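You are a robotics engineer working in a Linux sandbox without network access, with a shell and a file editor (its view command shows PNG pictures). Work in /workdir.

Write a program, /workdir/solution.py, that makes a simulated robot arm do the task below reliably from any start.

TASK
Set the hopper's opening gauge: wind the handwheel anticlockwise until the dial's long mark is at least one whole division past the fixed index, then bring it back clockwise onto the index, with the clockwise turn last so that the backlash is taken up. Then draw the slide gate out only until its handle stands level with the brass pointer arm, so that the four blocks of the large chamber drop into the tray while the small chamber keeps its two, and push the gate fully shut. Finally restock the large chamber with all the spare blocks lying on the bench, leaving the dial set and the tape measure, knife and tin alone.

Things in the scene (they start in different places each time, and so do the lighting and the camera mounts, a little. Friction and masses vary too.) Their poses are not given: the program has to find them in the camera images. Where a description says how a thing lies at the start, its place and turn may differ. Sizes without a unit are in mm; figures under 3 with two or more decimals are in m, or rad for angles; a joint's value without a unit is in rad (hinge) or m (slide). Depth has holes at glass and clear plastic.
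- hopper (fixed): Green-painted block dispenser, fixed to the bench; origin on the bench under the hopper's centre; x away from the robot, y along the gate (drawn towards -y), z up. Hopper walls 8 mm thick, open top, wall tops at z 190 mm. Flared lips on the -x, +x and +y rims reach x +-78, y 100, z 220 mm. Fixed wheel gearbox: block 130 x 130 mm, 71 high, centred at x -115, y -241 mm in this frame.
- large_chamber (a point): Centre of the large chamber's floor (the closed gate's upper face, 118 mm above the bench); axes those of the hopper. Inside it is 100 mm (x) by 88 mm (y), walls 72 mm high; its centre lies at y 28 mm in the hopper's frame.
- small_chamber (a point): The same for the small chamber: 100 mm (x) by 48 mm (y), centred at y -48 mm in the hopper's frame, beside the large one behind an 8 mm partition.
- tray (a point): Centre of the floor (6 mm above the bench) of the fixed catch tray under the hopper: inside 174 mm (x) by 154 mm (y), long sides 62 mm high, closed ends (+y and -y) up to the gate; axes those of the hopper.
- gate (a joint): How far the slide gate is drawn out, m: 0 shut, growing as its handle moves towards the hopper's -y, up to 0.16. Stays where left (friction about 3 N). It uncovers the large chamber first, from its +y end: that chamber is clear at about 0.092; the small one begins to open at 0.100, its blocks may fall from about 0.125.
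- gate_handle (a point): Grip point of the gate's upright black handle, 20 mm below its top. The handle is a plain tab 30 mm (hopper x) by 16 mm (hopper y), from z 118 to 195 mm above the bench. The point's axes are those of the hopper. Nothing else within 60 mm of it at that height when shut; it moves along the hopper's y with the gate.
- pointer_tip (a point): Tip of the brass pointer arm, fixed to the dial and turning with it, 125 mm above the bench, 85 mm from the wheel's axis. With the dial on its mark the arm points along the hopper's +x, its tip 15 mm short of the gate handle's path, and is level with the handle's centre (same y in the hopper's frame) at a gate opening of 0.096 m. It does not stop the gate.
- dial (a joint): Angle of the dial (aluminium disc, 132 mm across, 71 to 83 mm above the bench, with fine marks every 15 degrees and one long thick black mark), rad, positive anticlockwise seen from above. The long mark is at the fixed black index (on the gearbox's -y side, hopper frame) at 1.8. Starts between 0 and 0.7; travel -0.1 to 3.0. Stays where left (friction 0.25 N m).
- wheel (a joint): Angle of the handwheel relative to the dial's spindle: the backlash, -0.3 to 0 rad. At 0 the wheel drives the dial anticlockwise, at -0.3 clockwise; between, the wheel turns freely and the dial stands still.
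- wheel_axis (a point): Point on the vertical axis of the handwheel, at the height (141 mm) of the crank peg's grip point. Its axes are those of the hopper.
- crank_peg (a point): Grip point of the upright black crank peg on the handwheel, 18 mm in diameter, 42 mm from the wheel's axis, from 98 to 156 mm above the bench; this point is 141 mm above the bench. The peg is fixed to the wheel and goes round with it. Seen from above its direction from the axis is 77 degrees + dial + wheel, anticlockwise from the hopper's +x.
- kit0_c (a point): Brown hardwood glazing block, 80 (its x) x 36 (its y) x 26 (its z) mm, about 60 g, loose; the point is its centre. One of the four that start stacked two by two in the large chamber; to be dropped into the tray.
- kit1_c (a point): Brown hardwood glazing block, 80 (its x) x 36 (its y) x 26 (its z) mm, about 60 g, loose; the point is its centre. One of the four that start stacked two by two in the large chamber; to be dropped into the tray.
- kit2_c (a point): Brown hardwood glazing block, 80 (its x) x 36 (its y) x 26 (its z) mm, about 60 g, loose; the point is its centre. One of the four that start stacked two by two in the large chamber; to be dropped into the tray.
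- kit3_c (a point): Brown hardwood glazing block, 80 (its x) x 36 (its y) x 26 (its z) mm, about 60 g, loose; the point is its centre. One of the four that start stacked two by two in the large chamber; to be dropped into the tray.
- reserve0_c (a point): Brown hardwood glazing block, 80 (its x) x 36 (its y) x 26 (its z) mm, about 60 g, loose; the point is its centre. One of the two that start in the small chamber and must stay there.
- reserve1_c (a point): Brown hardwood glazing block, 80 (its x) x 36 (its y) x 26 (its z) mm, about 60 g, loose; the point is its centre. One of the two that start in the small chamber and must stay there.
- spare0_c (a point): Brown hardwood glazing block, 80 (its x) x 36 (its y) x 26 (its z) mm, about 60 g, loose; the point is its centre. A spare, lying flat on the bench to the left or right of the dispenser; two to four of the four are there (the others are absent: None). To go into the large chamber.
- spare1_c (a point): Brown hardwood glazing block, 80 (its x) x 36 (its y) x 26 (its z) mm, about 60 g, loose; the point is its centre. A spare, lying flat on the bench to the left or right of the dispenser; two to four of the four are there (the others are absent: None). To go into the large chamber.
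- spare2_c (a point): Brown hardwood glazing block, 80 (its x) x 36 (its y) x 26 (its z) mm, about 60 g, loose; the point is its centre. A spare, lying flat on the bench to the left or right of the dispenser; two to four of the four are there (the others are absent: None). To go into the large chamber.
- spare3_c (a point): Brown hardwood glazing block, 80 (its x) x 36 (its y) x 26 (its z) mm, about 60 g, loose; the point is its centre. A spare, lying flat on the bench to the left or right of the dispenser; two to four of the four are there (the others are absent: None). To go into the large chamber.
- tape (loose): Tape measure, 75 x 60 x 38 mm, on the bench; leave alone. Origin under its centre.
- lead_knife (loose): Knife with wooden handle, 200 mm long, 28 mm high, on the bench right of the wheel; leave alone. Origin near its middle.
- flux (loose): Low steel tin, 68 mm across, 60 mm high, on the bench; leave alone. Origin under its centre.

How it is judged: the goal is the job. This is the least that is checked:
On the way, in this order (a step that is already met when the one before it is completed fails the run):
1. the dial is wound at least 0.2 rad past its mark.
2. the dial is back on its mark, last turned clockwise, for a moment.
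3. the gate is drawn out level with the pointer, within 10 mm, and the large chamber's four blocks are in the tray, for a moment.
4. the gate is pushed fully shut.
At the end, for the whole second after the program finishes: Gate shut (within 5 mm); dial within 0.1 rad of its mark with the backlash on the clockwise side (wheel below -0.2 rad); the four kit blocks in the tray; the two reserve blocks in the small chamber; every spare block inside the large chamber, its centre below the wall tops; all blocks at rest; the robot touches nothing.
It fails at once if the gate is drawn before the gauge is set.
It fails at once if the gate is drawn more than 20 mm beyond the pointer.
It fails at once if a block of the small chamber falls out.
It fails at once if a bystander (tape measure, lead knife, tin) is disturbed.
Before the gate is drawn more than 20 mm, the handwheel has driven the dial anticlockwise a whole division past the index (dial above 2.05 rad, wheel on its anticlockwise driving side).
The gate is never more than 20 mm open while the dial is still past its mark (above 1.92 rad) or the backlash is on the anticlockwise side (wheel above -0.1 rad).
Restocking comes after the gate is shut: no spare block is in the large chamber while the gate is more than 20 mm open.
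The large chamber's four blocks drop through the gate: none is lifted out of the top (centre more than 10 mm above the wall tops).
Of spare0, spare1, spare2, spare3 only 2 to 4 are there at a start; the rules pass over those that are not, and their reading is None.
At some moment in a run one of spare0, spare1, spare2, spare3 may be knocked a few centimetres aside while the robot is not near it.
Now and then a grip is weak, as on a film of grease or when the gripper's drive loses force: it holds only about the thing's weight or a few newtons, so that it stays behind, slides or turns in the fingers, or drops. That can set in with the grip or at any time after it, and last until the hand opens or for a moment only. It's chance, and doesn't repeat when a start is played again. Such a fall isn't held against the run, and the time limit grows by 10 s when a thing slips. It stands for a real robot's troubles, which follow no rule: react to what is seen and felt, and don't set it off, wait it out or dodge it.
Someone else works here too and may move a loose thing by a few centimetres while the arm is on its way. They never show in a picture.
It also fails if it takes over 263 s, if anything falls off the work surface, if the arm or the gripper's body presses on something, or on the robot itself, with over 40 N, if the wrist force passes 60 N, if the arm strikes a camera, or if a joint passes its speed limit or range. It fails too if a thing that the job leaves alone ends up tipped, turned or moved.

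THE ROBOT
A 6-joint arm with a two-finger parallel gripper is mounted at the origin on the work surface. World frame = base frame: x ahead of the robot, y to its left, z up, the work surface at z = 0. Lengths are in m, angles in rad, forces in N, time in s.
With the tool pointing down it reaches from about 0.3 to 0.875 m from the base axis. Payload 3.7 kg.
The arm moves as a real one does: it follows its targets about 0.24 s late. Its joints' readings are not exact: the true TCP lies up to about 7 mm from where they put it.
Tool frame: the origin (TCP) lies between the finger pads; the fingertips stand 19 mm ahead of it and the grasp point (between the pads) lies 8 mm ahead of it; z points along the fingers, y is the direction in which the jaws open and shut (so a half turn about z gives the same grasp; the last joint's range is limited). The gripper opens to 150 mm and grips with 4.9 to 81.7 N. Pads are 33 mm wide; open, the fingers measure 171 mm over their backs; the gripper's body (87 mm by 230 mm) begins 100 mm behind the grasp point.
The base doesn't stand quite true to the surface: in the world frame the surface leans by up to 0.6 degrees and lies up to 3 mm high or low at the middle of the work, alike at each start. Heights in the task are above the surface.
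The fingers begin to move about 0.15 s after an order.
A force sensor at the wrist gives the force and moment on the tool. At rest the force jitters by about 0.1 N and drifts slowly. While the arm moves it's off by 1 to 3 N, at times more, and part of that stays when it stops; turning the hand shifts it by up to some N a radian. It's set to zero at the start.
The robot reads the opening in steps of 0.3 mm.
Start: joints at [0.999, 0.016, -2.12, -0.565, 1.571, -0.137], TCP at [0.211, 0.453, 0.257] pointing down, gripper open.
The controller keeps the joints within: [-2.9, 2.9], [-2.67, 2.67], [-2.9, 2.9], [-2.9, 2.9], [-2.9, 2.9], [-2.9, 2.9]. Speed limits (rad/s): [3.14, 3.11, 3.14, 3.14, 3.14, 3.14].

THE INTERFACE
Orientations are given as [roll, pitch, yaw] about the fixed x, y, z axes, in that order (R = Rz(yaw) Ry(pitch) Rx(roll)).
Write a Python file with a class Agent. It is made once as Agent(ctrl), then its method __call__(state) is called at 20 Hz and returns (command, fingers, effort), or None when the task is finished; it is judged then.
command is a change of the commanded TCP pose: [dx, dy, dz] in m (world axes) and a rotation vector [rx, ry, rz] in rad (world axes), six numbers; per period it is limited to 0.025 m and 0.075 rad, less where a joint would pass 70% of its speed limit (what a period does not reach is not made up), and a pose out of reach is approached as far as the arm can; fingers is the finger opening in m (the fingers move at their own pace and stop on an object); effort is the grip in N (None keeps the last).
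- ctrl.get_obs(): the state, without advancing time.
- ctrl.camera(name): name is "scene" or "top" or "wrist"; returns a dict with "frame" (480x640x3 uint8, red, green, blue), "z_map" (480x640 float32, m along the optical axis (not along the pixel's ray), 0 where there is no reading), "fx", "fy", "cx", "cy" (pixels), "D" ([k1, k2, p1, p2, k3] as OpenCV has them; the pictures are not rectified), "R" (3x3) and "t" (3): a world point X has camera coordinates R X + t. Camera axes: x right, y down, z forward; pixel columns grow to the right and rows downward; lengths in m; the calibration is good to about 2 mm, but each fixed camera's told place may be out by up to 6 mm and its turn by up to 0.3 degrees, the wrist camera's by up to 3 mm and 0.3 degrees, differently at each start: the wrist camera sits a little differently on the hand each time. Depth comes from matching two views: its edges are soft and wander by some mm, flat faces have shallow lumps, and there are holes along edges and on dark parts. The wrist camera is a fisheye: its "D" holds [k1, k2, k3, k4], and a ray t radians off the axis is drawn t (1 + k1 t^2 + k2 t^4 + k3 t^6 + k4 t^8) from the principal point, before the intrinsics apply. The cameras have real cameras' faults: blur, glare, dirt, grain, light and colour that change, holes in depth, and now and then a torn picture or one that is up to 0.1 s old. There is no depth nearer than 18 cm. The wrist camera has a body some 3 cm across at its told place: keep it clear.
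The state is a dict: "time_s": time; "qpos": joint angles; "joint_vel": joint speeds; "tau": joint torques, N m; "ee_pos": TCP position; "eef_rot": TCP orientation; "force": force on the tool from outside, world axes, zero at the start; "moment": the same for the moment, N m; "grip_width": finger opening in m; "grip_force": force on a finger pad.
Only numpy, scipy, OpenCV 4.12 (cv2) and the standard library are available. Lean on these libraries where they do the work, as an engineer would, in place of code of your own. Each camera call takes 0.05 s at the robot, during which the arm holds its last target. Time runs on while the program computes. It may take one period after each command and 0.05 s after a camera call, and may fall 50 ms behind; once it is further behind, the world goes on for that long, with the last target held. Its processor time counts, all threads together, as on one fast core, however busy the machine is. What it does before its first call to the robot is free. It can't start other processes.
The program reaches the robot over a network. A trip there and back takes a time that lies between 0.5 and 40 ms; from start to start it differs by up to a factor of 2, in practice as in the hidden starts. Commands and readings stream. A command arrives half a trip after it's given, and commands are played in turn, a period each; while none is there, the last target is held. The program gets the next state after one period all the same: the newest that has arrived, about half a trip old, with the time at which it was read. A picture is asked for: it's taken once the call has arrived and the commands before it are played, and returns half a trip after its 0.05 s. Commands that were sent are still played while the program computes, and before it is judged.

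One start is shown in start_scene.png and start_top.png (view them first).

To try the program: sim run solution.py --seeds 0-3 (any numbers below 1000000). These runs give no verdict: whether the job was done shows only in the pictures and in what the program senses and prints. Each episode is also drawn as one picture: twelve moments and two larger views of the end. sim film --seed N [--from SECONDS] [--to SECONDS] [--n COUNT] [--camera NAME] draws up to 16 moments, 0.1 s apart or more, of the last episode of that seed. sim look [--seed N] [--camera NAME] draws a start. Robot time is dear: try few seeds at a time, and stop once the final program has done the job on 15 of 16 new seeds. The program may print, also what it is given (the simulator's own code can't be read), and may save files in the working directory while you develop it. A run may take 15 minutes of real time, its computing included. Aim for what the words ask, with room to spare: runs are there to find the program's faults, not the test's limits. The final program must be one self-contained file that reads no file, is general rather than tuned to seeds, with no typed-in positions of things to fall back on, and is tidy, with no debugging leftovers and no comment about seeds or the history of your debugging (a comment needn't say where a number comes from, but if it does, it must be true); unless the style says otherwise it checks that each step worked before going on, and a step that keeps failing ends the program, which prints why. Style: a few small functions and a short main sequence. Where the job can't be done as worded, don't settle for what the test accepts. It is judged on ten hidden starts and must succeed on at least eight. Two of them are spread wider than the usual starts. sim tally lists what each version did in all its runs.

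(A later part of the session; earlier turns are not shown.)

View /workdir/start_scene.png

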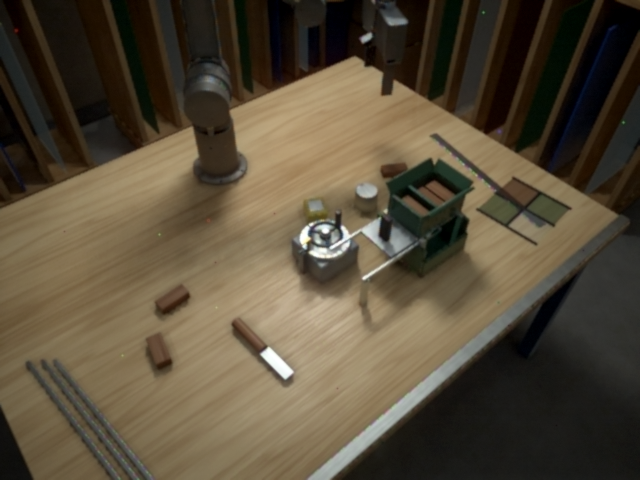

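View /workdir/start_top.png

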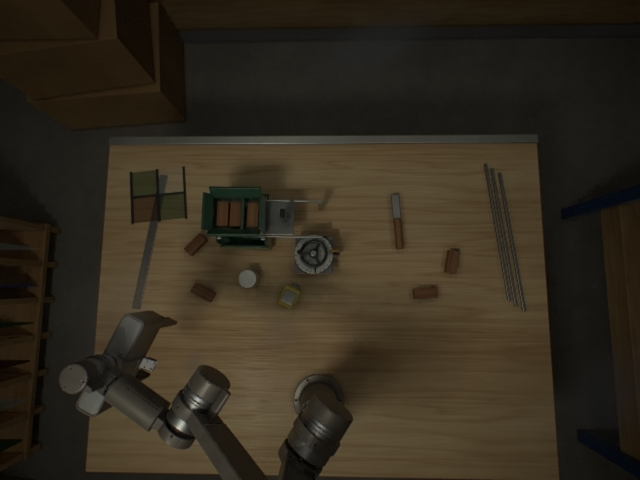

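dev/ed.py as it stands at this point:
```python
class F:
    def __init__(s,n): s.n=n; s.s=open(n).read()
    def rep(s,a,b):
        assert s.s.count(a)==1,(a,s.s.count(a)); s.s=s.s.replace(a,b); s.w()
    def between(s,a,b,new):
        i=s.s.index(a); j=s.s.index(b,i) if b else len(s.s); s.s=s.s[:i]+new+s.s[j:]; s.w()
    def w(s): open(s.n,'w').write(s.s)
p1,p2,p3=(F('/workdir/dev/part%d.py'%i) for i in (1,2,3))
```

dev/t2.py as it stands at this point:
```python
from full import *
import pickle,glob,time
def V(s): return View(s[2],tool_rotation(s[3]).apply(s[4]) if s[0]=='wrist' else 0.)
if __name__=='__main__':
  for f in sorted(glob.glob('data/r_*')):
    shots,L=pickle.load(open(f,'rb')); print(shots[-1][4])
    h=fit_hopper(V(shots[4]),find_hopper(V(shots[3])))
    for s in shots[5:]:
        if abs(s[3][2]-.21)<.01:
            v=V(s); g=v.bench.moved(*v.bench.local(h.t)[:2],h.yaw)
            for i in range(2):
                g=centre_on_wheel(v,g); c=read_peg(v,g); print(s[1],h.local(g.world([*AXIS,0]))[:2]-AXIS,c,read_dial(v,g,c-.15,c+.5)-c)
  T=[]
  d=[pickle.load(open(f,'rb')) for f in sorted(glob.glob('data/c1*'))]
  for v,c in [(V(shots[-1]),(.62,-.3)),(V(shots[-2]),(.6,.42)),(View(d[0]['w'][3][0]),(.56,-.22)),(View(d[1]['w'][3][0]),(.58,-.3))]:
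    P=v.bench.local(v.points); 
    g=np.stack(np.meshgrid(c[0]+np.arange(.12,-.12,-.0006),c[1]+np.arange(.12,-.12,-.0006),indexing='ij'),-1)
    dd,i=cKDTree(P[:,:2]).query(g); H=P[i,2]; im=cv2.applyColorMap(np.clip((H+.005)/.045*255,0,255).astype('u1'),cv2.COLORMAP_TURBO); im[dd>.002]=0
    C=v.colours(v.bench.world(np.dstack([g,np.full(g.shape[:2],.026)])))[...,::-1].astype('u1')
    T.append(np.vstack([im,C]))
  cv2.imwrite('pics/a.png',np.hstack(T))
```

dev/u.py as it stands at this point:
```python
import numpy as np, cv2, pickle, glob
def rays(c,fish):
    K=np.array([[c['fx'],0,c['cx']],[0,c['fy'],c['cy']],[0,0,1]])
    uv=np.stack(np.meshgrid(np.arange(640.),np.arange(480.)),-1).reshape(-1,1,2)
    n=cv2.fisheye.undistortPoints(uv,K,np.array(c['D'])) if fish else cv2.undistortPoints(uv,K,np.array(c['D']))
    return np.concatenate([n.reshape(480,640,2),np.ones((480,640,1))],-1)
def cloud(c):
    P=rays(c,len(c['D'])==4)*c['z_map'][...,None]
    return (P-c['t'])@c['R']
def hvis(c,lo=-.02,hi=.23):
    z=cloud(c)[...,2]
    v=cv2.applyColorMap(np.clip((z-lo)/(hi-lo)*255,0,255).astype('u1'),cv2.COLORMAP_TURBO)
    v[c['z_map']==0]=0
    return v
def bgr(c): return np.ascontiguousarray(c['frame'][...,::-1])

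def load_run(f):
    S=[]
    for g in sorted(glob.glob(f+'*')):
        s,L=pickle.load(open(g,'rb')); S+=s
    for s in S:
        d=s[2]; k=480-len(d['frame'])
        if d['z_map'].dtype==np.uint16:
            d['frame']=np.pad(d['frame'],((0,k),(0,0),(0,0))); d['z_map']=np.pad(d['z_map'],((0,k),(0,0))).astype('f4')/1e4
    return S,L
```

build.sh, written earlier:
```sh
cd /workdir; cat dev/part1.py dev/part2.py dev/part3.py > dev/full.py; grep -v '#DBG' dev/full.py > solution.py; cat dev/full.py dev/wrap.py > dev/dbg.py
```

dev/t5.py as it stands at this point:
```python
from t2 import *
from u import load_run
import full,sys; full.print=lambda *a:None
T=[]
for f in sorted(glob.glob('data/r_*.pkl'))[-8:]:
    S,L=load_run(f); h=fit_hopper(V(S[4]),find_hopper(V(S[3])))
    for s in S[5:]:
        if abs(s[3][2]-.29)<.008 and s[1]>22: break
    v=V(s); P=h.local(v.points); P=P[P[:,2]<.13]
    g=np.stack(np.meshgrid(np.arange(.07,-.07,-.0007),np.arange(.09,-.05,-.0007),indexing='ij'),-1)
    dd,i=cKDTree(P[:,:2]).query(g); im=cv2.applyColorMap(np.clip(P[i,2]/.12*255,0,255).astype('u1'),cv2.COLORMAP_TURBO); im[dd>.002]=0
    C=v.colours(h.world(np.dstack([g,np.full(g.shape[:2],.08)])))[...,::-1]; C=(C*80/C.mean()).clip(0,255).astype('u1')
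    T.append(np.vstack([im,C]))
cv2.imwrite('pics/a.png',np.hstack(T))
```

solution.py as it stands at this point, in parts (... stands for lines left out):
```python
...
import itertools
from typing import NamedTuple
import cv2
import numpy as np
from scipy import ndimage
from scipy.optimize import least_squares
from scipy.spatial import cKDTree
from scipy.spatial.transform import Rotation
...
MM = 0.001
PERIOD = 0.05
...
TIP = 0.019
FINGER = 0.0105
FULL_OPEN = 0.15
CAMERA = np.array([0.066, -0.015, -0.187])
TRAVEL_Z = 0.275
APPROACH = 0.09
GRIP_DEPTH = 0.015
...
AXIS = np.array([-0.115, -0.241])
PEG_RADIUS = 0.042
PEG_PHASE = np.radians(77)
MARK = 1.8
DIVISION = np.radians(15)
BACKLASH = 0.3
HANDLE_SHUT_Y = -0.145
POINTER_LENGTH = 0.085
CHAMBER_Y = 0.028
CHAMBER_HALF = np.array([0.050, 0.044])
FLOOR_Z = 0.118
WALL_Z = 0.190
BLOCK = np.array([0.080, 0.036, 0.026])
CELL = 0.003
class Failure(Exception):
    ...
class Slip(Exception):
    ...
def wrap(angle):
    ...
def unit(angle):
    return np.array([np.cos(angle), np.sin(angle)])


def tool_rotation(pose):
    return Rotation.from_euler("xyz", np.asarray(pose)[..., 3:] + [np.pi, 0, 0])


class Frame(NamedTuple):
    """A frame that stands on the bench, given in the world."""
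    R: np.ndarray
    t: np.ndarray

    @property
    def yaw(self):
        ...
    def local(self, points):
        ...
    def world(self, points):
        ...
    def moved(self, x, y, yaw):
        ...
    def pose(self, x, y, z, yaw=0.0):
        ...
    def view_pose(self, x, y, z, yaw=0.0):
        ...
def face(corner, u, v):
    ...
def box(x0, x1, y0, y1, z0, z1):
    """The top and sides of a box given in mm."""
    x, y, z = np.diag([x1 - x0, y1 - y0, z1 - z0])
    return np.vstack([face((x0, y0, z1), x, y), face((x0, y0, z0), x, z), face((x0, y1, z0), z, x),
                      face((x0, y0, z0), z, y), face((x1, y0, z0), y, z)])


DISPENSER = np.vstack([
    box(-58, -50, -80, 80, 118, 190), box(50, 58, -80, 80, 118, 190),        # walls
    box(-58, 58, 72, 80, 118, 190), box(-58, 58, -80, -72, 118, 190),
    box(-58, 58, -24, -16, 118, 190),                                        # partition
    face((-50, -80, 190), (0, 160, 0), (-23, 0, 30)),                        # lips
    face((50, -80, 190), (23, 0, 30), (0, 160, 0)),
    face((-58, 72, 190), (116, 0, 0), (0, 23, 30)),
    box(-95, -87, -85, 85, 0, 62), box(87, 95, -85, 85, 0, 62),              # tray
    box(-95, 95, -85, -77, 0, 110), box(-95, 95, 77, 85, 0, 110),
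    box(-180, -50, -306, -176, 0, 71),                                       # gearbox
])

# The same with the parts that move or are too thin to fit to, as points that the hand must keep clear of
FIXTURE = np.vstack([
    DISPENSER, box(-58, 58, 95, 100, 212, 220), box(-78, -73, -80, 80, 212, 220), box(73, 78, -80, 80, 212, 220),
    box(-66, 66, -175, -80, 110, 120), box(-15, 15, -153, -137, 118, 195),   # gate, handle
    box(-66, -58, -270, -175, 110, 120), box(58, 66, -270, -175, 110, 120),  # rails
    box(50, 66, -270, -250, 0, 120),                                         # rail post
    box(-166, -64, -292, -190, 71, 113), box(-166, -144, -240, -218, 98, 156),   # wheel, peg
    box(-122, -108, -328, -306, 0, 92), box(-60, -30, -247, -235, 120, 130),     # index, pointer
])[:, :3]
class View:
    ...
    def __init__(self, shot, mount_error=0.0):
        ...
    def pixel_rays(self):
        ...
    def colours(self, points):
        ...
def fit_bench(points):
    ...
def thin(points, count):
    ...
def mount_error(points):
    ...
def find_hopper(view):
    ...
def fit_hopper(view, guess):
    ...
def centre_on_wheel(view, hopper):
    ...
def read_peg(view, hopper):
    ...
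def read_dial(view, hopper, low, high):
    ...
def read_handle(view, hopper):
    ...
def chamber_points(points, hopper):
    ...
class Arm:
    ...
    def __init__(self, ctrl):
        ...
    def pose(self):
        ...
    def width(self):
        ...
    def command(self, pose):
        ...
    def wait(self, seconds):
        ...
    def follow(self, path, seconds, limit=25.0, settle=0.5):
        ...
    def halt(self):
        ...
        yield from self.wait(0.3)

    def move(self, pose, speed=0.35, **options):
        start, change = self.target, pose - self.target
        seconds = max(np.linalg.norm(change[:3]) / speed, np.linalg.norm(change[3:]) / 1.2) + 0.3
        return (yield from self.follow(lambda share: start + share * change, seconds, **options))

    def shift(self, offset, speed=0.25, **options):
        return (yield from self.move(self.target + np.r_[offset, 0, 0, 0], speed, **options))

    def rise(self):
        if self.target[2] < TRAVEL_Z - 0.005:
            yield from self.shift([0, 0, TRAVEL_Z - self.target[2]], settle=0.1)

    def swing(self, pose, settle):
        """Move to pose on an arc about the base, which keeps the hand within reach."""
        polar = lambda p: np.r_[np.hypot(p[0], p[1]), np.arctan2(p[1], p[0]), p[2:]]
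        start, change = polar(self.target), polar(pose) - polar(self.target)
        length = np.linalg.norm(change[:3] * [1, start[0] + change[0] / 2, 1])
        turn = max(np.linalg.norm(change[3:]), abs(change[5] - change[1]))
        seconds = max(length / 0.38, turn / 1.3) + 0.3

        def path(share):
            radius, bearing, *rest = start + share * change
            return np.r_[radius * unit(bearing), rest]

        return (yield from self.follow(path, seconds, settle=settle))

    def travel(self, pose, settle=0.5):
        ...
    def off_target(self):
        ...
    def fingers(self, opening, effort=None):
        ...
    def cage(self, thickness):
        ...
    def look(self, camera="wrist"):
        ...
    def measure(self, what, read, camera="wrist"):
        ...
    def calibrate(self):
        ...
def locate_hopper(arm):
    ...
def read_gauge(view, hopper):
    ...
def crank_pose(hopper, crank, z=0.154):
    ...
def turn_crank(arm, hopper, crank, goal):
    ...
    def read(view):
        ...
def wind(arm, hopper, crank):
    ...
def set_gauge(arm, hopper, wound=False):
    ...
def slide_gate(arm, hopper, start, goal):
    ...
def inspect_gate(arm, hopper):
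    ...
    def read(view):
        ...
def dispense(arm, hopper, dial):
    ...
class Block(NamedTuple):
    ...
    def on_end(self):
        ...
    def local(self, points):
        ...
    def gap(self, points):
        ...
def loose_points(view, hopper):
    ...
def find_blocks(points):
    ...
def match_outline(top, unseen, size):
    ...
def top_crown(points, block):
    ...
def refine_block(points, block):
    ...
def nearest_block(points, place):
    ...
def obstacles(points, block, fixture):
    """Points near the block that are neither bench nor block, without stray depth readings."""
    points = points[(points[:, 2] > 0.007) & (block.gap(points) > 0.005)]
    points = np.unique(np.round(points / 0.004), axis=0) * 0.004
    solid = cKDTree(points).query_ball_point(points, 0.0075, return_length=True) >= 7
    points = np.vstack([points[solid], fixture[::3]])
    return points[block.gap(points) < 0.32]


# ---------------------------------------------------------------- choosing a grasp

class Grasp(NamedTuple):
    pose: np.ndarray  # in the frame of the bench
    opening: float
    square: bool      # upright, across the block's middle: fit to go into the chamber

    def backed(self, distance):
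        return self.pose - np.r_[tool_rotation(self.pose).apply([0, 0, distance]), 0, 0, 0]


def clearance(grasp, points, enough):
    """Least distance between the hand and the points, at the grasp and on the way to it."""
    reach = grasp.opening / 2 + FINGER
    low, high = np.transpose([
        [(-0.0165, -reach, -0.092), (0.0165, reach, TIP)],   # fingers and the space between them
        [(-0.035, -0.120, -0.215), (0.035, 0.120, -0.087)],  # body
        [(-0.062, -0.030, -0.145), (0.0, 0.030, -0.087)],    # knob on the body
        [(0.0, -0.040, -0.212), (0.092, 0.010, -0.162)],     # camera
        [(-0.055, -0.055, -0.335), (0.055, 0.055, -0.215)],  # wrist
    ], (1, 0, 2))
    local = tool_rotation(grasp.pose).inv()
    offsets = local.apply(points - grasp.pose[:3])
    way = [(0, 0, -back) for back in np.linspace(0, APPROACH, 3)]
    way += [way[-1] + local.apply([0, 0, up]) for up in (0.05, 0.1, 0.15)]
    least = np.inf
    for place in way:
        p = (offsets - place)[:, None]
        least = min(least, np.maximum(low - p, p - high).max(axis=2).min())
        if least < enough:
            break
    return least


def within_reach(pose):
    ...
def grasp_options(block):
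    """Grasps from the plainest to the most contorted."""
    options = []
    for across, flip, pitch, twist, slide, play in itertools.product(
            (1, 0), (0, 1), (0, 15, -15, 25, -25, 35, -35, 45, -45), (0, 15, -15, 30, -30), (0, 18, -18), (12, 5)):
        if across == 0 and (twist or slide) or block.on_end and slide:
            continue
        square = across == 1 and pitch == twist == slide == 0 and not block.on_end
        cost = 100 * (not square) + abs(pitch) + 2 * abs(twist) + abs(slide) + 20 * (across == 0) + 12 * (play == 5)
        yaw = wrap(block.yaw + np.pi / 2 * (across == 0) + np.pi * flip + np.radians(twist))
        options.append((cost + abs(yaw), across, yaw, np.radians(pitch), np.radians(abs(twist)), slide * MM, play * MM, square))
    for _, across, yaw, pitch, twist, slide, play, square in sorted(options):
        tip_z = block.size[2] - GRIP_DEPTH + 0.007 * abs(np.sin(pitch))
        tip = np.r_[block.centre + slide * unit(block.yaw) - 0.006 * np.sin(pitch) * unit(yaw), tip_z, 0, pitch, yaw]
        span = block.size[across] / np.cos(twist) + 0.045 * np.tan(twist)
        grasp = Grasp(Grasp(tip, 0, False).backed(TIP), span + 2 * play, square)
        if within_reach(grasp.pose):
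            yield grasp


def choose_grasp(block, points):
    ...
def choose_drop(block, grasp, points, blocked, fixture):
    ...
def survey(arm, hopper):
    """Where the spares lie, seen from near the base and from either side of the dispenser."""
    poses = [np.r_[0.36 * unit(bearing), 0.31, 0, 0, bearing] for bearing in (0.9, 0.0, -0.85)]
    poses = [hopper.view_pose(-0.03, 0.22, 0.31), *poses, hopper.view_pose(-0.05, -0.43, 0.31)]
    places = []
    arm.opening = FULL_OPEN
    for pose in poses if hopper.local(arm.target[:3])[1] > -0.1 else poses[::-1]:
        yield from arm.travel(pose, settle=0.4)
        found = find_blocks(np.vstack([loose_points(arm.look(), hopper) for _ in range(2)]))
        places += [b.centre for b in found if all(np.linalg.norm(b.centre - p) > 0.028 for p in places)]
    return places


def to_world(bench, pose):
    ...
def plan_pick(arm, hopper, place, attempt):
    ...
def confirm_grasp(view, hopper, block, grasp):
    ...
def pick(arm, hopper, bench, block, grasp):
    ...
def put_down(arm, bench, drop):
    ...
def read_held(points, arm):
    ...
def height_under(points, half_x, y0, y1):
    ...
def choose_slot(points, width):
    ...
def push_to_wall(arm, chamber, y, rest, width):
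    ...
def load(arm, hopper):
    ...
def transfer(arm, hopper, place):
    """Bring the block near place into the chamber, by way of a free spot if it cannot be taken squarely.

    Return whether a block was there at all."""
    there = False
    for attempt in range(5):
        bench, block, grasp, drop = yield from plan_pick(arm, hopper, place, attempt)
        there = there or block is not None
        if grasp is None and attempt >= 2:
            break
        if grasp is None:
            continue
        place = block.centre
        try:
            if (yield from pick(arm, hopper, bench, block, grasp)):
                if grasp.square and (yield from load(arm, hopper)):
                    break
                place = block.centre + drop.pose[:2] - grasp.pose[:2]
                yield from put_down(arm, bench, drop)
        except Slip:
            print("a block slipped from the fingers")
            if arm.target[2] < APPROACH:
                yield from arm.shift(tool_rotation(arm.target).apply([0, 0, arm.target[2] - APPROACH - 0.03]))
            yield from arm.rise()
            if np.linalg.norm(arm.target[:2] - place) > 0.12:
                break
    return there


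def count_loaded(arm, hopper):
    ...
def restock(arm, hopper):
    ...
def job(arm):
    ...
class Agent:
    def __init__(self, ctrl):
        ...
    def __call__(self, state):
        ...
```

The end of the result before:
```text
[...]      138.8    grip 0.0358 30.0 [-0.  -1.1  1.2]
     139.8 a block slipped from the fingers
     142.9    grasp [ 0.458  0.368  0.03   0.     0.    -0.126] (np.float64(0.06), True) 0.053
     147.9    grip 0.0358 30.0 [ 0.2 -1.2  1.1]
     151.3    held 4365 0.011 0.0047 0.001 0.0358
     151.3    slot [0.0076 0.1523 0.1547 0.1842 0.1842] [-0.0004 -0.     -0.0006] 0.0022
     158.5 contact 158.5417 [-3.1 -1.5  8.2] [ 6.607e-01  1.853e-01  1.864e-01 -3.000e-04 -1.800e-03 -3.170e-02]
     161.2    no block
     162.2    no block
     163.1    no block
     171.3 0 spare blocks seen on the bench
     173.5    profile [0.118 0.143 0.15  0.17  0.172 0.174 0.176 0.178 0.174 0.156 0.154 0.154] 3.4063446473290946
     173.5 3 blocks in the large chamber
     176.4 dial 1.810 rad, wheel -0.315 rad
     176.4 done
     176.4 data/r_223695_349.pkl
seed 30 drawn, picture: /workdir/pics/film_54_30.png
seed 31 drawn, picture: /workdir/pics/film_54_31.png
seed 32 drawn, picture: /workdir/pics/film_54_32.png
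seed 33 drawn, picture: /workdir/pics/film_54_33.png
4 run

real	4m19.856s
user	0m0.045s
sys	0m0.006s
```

```bash
cd /workdir; grep -E "seed|found" log1.txt | sed 's/array//g' | cut -c1-170 | grep -v '\[\]' | head -90; python3 - <<'E'
import cv2,numpy as np
T=[cv2.resize(cv2.imread(f'/workdir/pics/film_54_{s}.png')[790:1000,680:1110],None,fx=2,fy=2,interpolation=cv2.INTER_CUBIC) for s in range(30,34)]
cv2.imwrite('/workdir/pics/a.png',np.vstack([np.hstack(T[:2]),np.hstack(T[2:])]))
E
```

View /workdir/pics/a.png

```text
seed 30: ran (132.98 s, 0.34 s of it while the program computed)
      42.1    found [(([0.405, 0.299]), 0.026), (([0.543, 0.4  ]), 0.026), (([ 0.558, -0.415]), 0.026)]
      43.7    found [(([0.406, 0.299]), 0.026), (([0.542, 0.401]), 0.026)]
      45.4    found [(([0.405, 0.302]), 0.026), (([0.542, 0.4  ]), 0.026), (([ 0.556, -0.414]), 0.026)]
      47.2    found [(([ 0.558, -0.415]), 0.026)]
      48.8    found [(([0.408, 0.302]), 0.026), (([ 0.556, -0.416]), 0.026)]
      96.1    found [(([ 0.758, -0.326]), 0.026)]
      97.6    found [(([ 0.755, -0.325]), 0.026)]
     101.0    found [(([ 0.755, -0.322]), 0.026)]
     102.6    found [(([ 0.756, -0.322]), 0.026)]
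seed 31: ran (146.03 s, 3.95 s of it while the program computed)
      42.5    found [(([0.487, 0.332]), 0.026)]
      44.2    found [(([0.492, 0.331]), 0.026)]
      46.0    found [(([ 0.414, -0.383]), 0.026), (([0.49 , 0.335]), 0.026)]
      47.7    found [(([ 0.416, -0.381]), 0.026)]
      49.6    found [(([ 0.413, -0.382]), 0.026), (([0.488, 0.33 ]), 0.026)]
      86.3    found [(([ 0.554, -0.267]), 0.036)]
      88.1    found [(([ 0.551, -0.27 ]), 0.036)]
      93.2    found [(([ 0.552, -0.27 ]), 0.036)]
      95.0    found [(([ 0.554, -0.267]), 0.036)]
     106.3    found [(([ 0.552, -0.27 ]), 0.036)]
     108.2    found [(([ 0.555, -0.267]), 0.036)]
     119.6    found [(([ 0.551, -0.27 ]), 0.036)]
     121.5    found [(([ 0.554, -0.267]), 0.036)]
     132.6    found [(([ 0.552, -0.27 ]), 0.036)]
     134.4    found [(([ 0.554, -0.267]), 0.036)]
seed 32: ran (127.74 s, 0.29 s of it while the program computed)
      43.0    found [(([0.524, 0.306]), 0.026)]
      44.9    found [(([0.394, 0.321]), 0.026), (([0.522, 0.303]), 0.026)]
      46.6    found [(([0.396, 0.326]), 0.026), (([0.525, 0.305]), 0.026), (([ 0.641, -0.31 ]), 0.026)]
      50.2    found [(([0.398, 0.323]), 0.026), (([0.526, 0.304]), 0.026)]
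      82.4    found [(([0.604, 0.333]), 0.026)]
      84.3    found [(([0.604, 0.33 ]), 0.026)]
      86.0    found [(([0.606, 0.333]), 0.026)]
seed 33: ran (177.87 s, 0.38 s of it while the program computed)
      43.6    found [(([0.442, 0.414]), 0.026), (([ 0.487, -0.419]), 0.026)]
      45.4    found [(([0.444, 0.415]), 0.026), (([0.325, 0.405]), 0.026)]
      47.1    found [(([0.327, 0.41 ]), 0.026), (([0.444, 0.417]), 0.026), (([ 0.485, -0.425]), 0.026)]
      48.9    found [(([ 0.487, -0.422]), 0.026)]
      50.5    found [(([0.445, 0.418]), 0.026), (([ 0.483, -0.422]), 0.026)]
     124.2    found [(([0.457, 0.366]), 0.026), (([0.444, 0.368]), 0.026)]
     126.0    found [(([0.458, 0.367]), 0.026)]
     127.7    found [(([0.46 , 0.371]), 0.026)]
     131.1    found [(([0.459, 0.37 ]), 0.026)]
seed 30 drawn, picture: /workdir/pics/film_54_30.png
seed 31 drawn, picture: /workdir/pics/film_54_31.png
seed 32 drawn, picture: /workdir/pics/film_54_32.png
seed 33 drawn, picture: /workdir/pics/film_54_33.png
```

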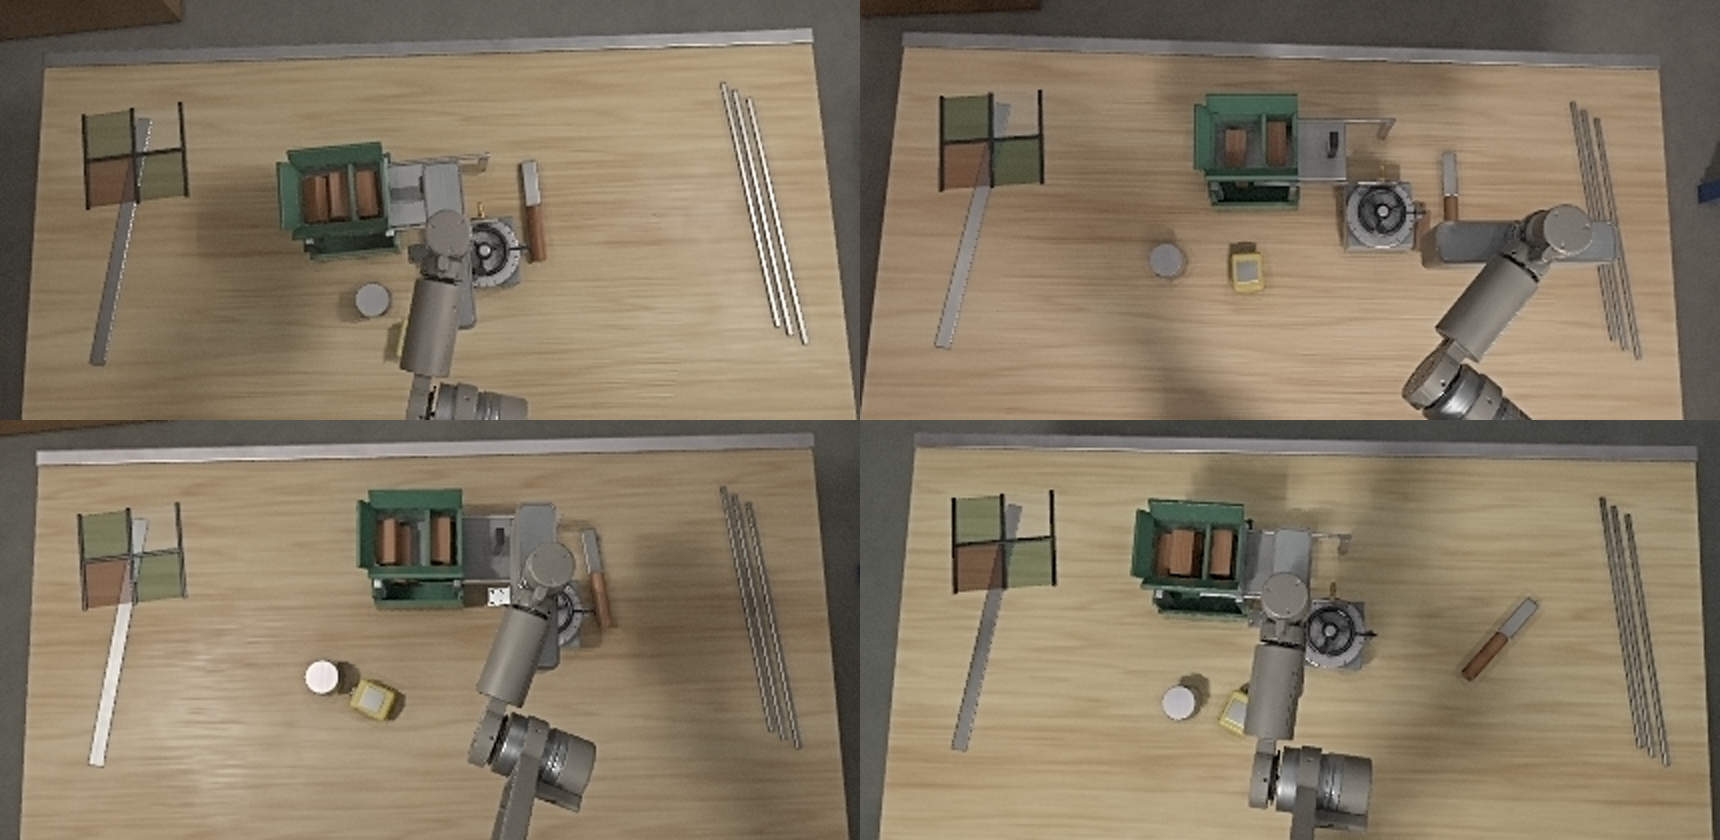

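```bash
cd /workdir/dev; python3 - <<'E'
from ed import *
p1.rep("box(-122, -108, -328, -306, 0, 92)","box(-123, -107, -328, -306, 55, 92)")
p2.rep("    opening: float\n","    opening: float\n    closed: float\n")
p2.rep('''    reach = grasp.opening / 2 + FINGER
''','''    inner, outer = grasp.closed / 2, grasp.opening / 2 + FINGER
''')
p2.rep('''        [(-0.0165, -reach, -0.092), (0.0165, reach, TIP)],   # fingers and the space between them
''','''        [(-0.0165, inner, -0.092), (0.0165, outer, TIP)],    # fingers, over their whole stroke
        [(-0.0165, -outer, -0.092), (0.0165, -inner, TIP)],
''')
p2.between("        tip = np.r_[block.centre","        if within_reach(grasp.pose)",'''        pose = np.r_[block.centre + slide * unit(block.yaw) - 0.006 * np.sin(pitch) * unit(yaw), tip_z, 0, pitch, yaw]
        span = block.size[across] / np.cos(twist) + 0.045 * np.tan(twist)
        grasp = Grasp(backed(pose, TIP), span + 2 * play, block.size[across], square)
''')
p2.between("\n    def backed(self","\n\ndef clearance","")
p1.rep("class Frame(NamedTuple):",'''def backed(pose, distance):
    """The pose drawn back along the fingers."""
    return pose - np.r_[tool_rotation(pose).apply([0, 0, distance]), 0, 0, 0]


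class Frame(NamedTuple):''')
import re
p2.s=re.sub(r"(grasp|drop)\.backed\(",r"backed(\1.pose, ",p2.s); p2.w()
p2.rep("yield from arm.shift(tool_rotation(arm.target).apply([0, 0, arm.target[2] - APPROACH - 0.03]))","yield from arm.move(backed(arm.target, APPROACH + 0.03 - arm.target[2]), 0.15, settle=0.1)")
p1.between("    def shift(","    def rise","")
p1.rep("yield from self.shift([0, 0, TRAVEL_Z - self.target[2]], settle=0.1)","yield from self.move(np.r_[self.target[:2], TRAVEL_Z, self.target[3:]], 0.25, settle=0.1)")
p1.rep("max(length / 0.38, turn / 1.3)","max(length / (0.28 if self.held else 0.38), turn / 1.3)")
p2.rep('''        places += [b.centre for b in found if all(np.linalg.norm(b.centre - p) > 0.028 for p in places)]
''','''        for block in found:
            if all(np.linalg.norm(block.centre - place) > 0.028 for place in places):
                places.append(block.centre)
''')
E
cd ..; sh dev/build.sh
cat > dev/t6.py <<'E'
from t2 import *
from u import load_run
import full,sys
rec=[]
om,oc=full.match_outline,full.top_crown
cur={}
def m(*a):
    for r in om(*a): cur['s']=r[2]; yield r
def c(P,b):
    r=oc(P,b); d=np.linalg.norm(b.centre-cur['eye'][:2])
    if d<.2: rec.append((b.size[2],cur['s'],np.nan if r is None else r*1000,d,cur['t']))
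    return r
full.match_outline,full.top_crown=m,c
pr=print; full.print=lambda *a:None
for f in sorted(glob.glob('data/r_*.pkl')):
    S,L=load_run(f); h=fit_hopper(V(S[4]),find_hopper(V(S[3])))
    for s in S[5:]:
        if s[1]<43 or (s[3][2]>.2 and abs(s[3][2]-.285)>.012): continue
        v=V(s); cur['eye']=v.eye; cur['t']=s[1]; P=loose_points(v,h); P=P[np.linalg.norm(P[:,:2]-v.eye[:2],axis=1)<.28]; find_blocks(P)
        if '687_347' in f and 89<s[1]<89.4:
            b=nearest_block(P,np.array([.553,-.268])); fx=v.bench.local(h.world(FIXTURE)); O=obstacles(P,b,fx); g=choose_grasp(b,O); print(h.local(np.r_[b.centre,0]),b,g,g and clearance(g,O,0))
R=np.array(rec); np.set_printoptions(suppress=True,precision=2)
print(len(R)); print(np.histogram(R[:,2][~np.isnan(R[:,2])],np.arange(-3,14)))
print(R[np.isnan(R[:,2])|((R[:,2]>2.2)&(R[:,2]<6))|(R[:,0]>.03)|((R[:,1]<.8)&(R[:,2]<4))])
print(R[R[:,2]>4,1].max())
E
python3 dev/t6.py
```

```text
[-0.13821515 -0.32932106  0.00138557] Block(centre=array([ 0.55298648, -0.26970157]), yaw=np.float64(3.0551162506942395), size=array([0.08 , 0.026, 0.036])) Grasp(pose=array([ 0.55219255, -0.27885961,  0.03938478,  0.        ,  0.78539816,
       -1.65727273]), opening=np.float64(0.10400000000000001), closed=np.float64(0.08), square=False) 0.002026365745120856
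[-0.13764434 -0.32892471  0.00138469] Block(centre=array([ 0.55354148, -0.26928337]), yaw=np.float64(3.0850226316528073), size=array([0.08 , 0.026, 0.036])) Grasp(pose=array([ 0.55302174, -0.27846106,  0.03938478,  0.        , -0.78539816,
        1.5142263 ]), opening=np.float64(0.10400000000000001), closed=np.float64(0.08), square=False) 0.0026768387491559777
284
(array([  0,   0,  55, 181,   0,   0,   0,   0,   0,   0,   0,   3,   2,
         2,   6,  14]), array([-3, -2, -1,  0,  1,  2,  3,  4,  5,  6,  7,  8,  9, 10, 11, 12, 13]))
[[  0.03   0.79   0.39   0.18  51.44]
 [  0.03   0.78   0.65   0.18  51.44]
 [  0.03   0.66   0.13   0.12  51.12]
 [  0.03   0.76    nan   0.09  66.08]
 [  0.03   0.73    nan   0.09  66.08]
 [  0.03   0.73    nan   0.16  78.02]
 [  0.03   0.68    nan   0.15  78.02]
 [  0.03   0.69    nan   0.15  54.77]
 [  0.03   0.62   0.     0.07  56.84]
 [  0.03   0.74    nan   0.14 106.84]
 [  0.03   0.68    nan   0.14 106.84]
 [  0.03   0.67   0.09   0.19  87.3 ]
 [  0.03   0.66   0.17   0.19  87.3 ]
 [  0.03   0.76    nan   0.14 145.97]
 [  0.03   0.65    nan   0.14 145.97]
 [  0.03   0.79   0.22   0.11  70.07]
 [  0.03   0.78   0.1    0.17  61.49]
 [  0.03   0.76   0.51   0.17  61.49]
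 [  0.04   0.96   0.24   0.    89.33]
 [  0.04   0.95   0.22   0.    89.33]
 [  0.04   0.94   0.27   0.    89.33]
 [  0.04   0.93   0.27   0.    89.33]
 [  0.04   0.96   0.42   0.03  90.47]
 [  0.04   0.92   0.68   0.03  90.47]
 [  0.04   0.95   0.15   0.02  91.68]
 [  0.04   0.98   0.06   0.02  91.68]
 [  0.04   0.97   0.37   0.   102.54]
 [  0.04   0.92  -0.13   0.   102.54]
 [  0.04   0.95   0.13   0.02 103.65]
 [  0.04   0.93   0.81   0.02 103.65]
 [  0.04   0.97   0.24   0.02 104.84]
 [  0.04   0.94   0.07   0.02 104.84]
 [  0.04   0.94   0.19   0.   115.81]
 [  0.04   0.94   0.     0.   115.81]
 [  0.04   0.96   0.59   0.02 116.99]
 [  0.04   0.94   0.38   0.02 116.99]
 [  0.04   0.98  -0.06   0.02 118.16]
 [  0.04   0.96   0.71   0.02 118.16]
 [  0.04   0.93   0.32   0.   129.02]
 [  0.04   0.95   0.07   0.   129.02]
 [  0.04   0.94   0.29   0.02 130.11]
 [  0.04   0.96   0.13   0.02 130.11]
 [  0.04   0.95   0.24   0.02 131.23]
 [  0.04   0.96   0.02   0.02 131.23]
 [  0.04   0.93  -0.19   0.   141.97]
 [  0.04   0.91   0.05   0.   141.97]
 [  0.04   0.96   0.29   0.02 143.17]
 [  0.04   0.95  -0.     0.02 143.17]
 [  0.04   0.97   0.25   0.02 144.33]
 [  0.04   0.97   0.69   0.02 144.33]]
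0.7454212454212452
```

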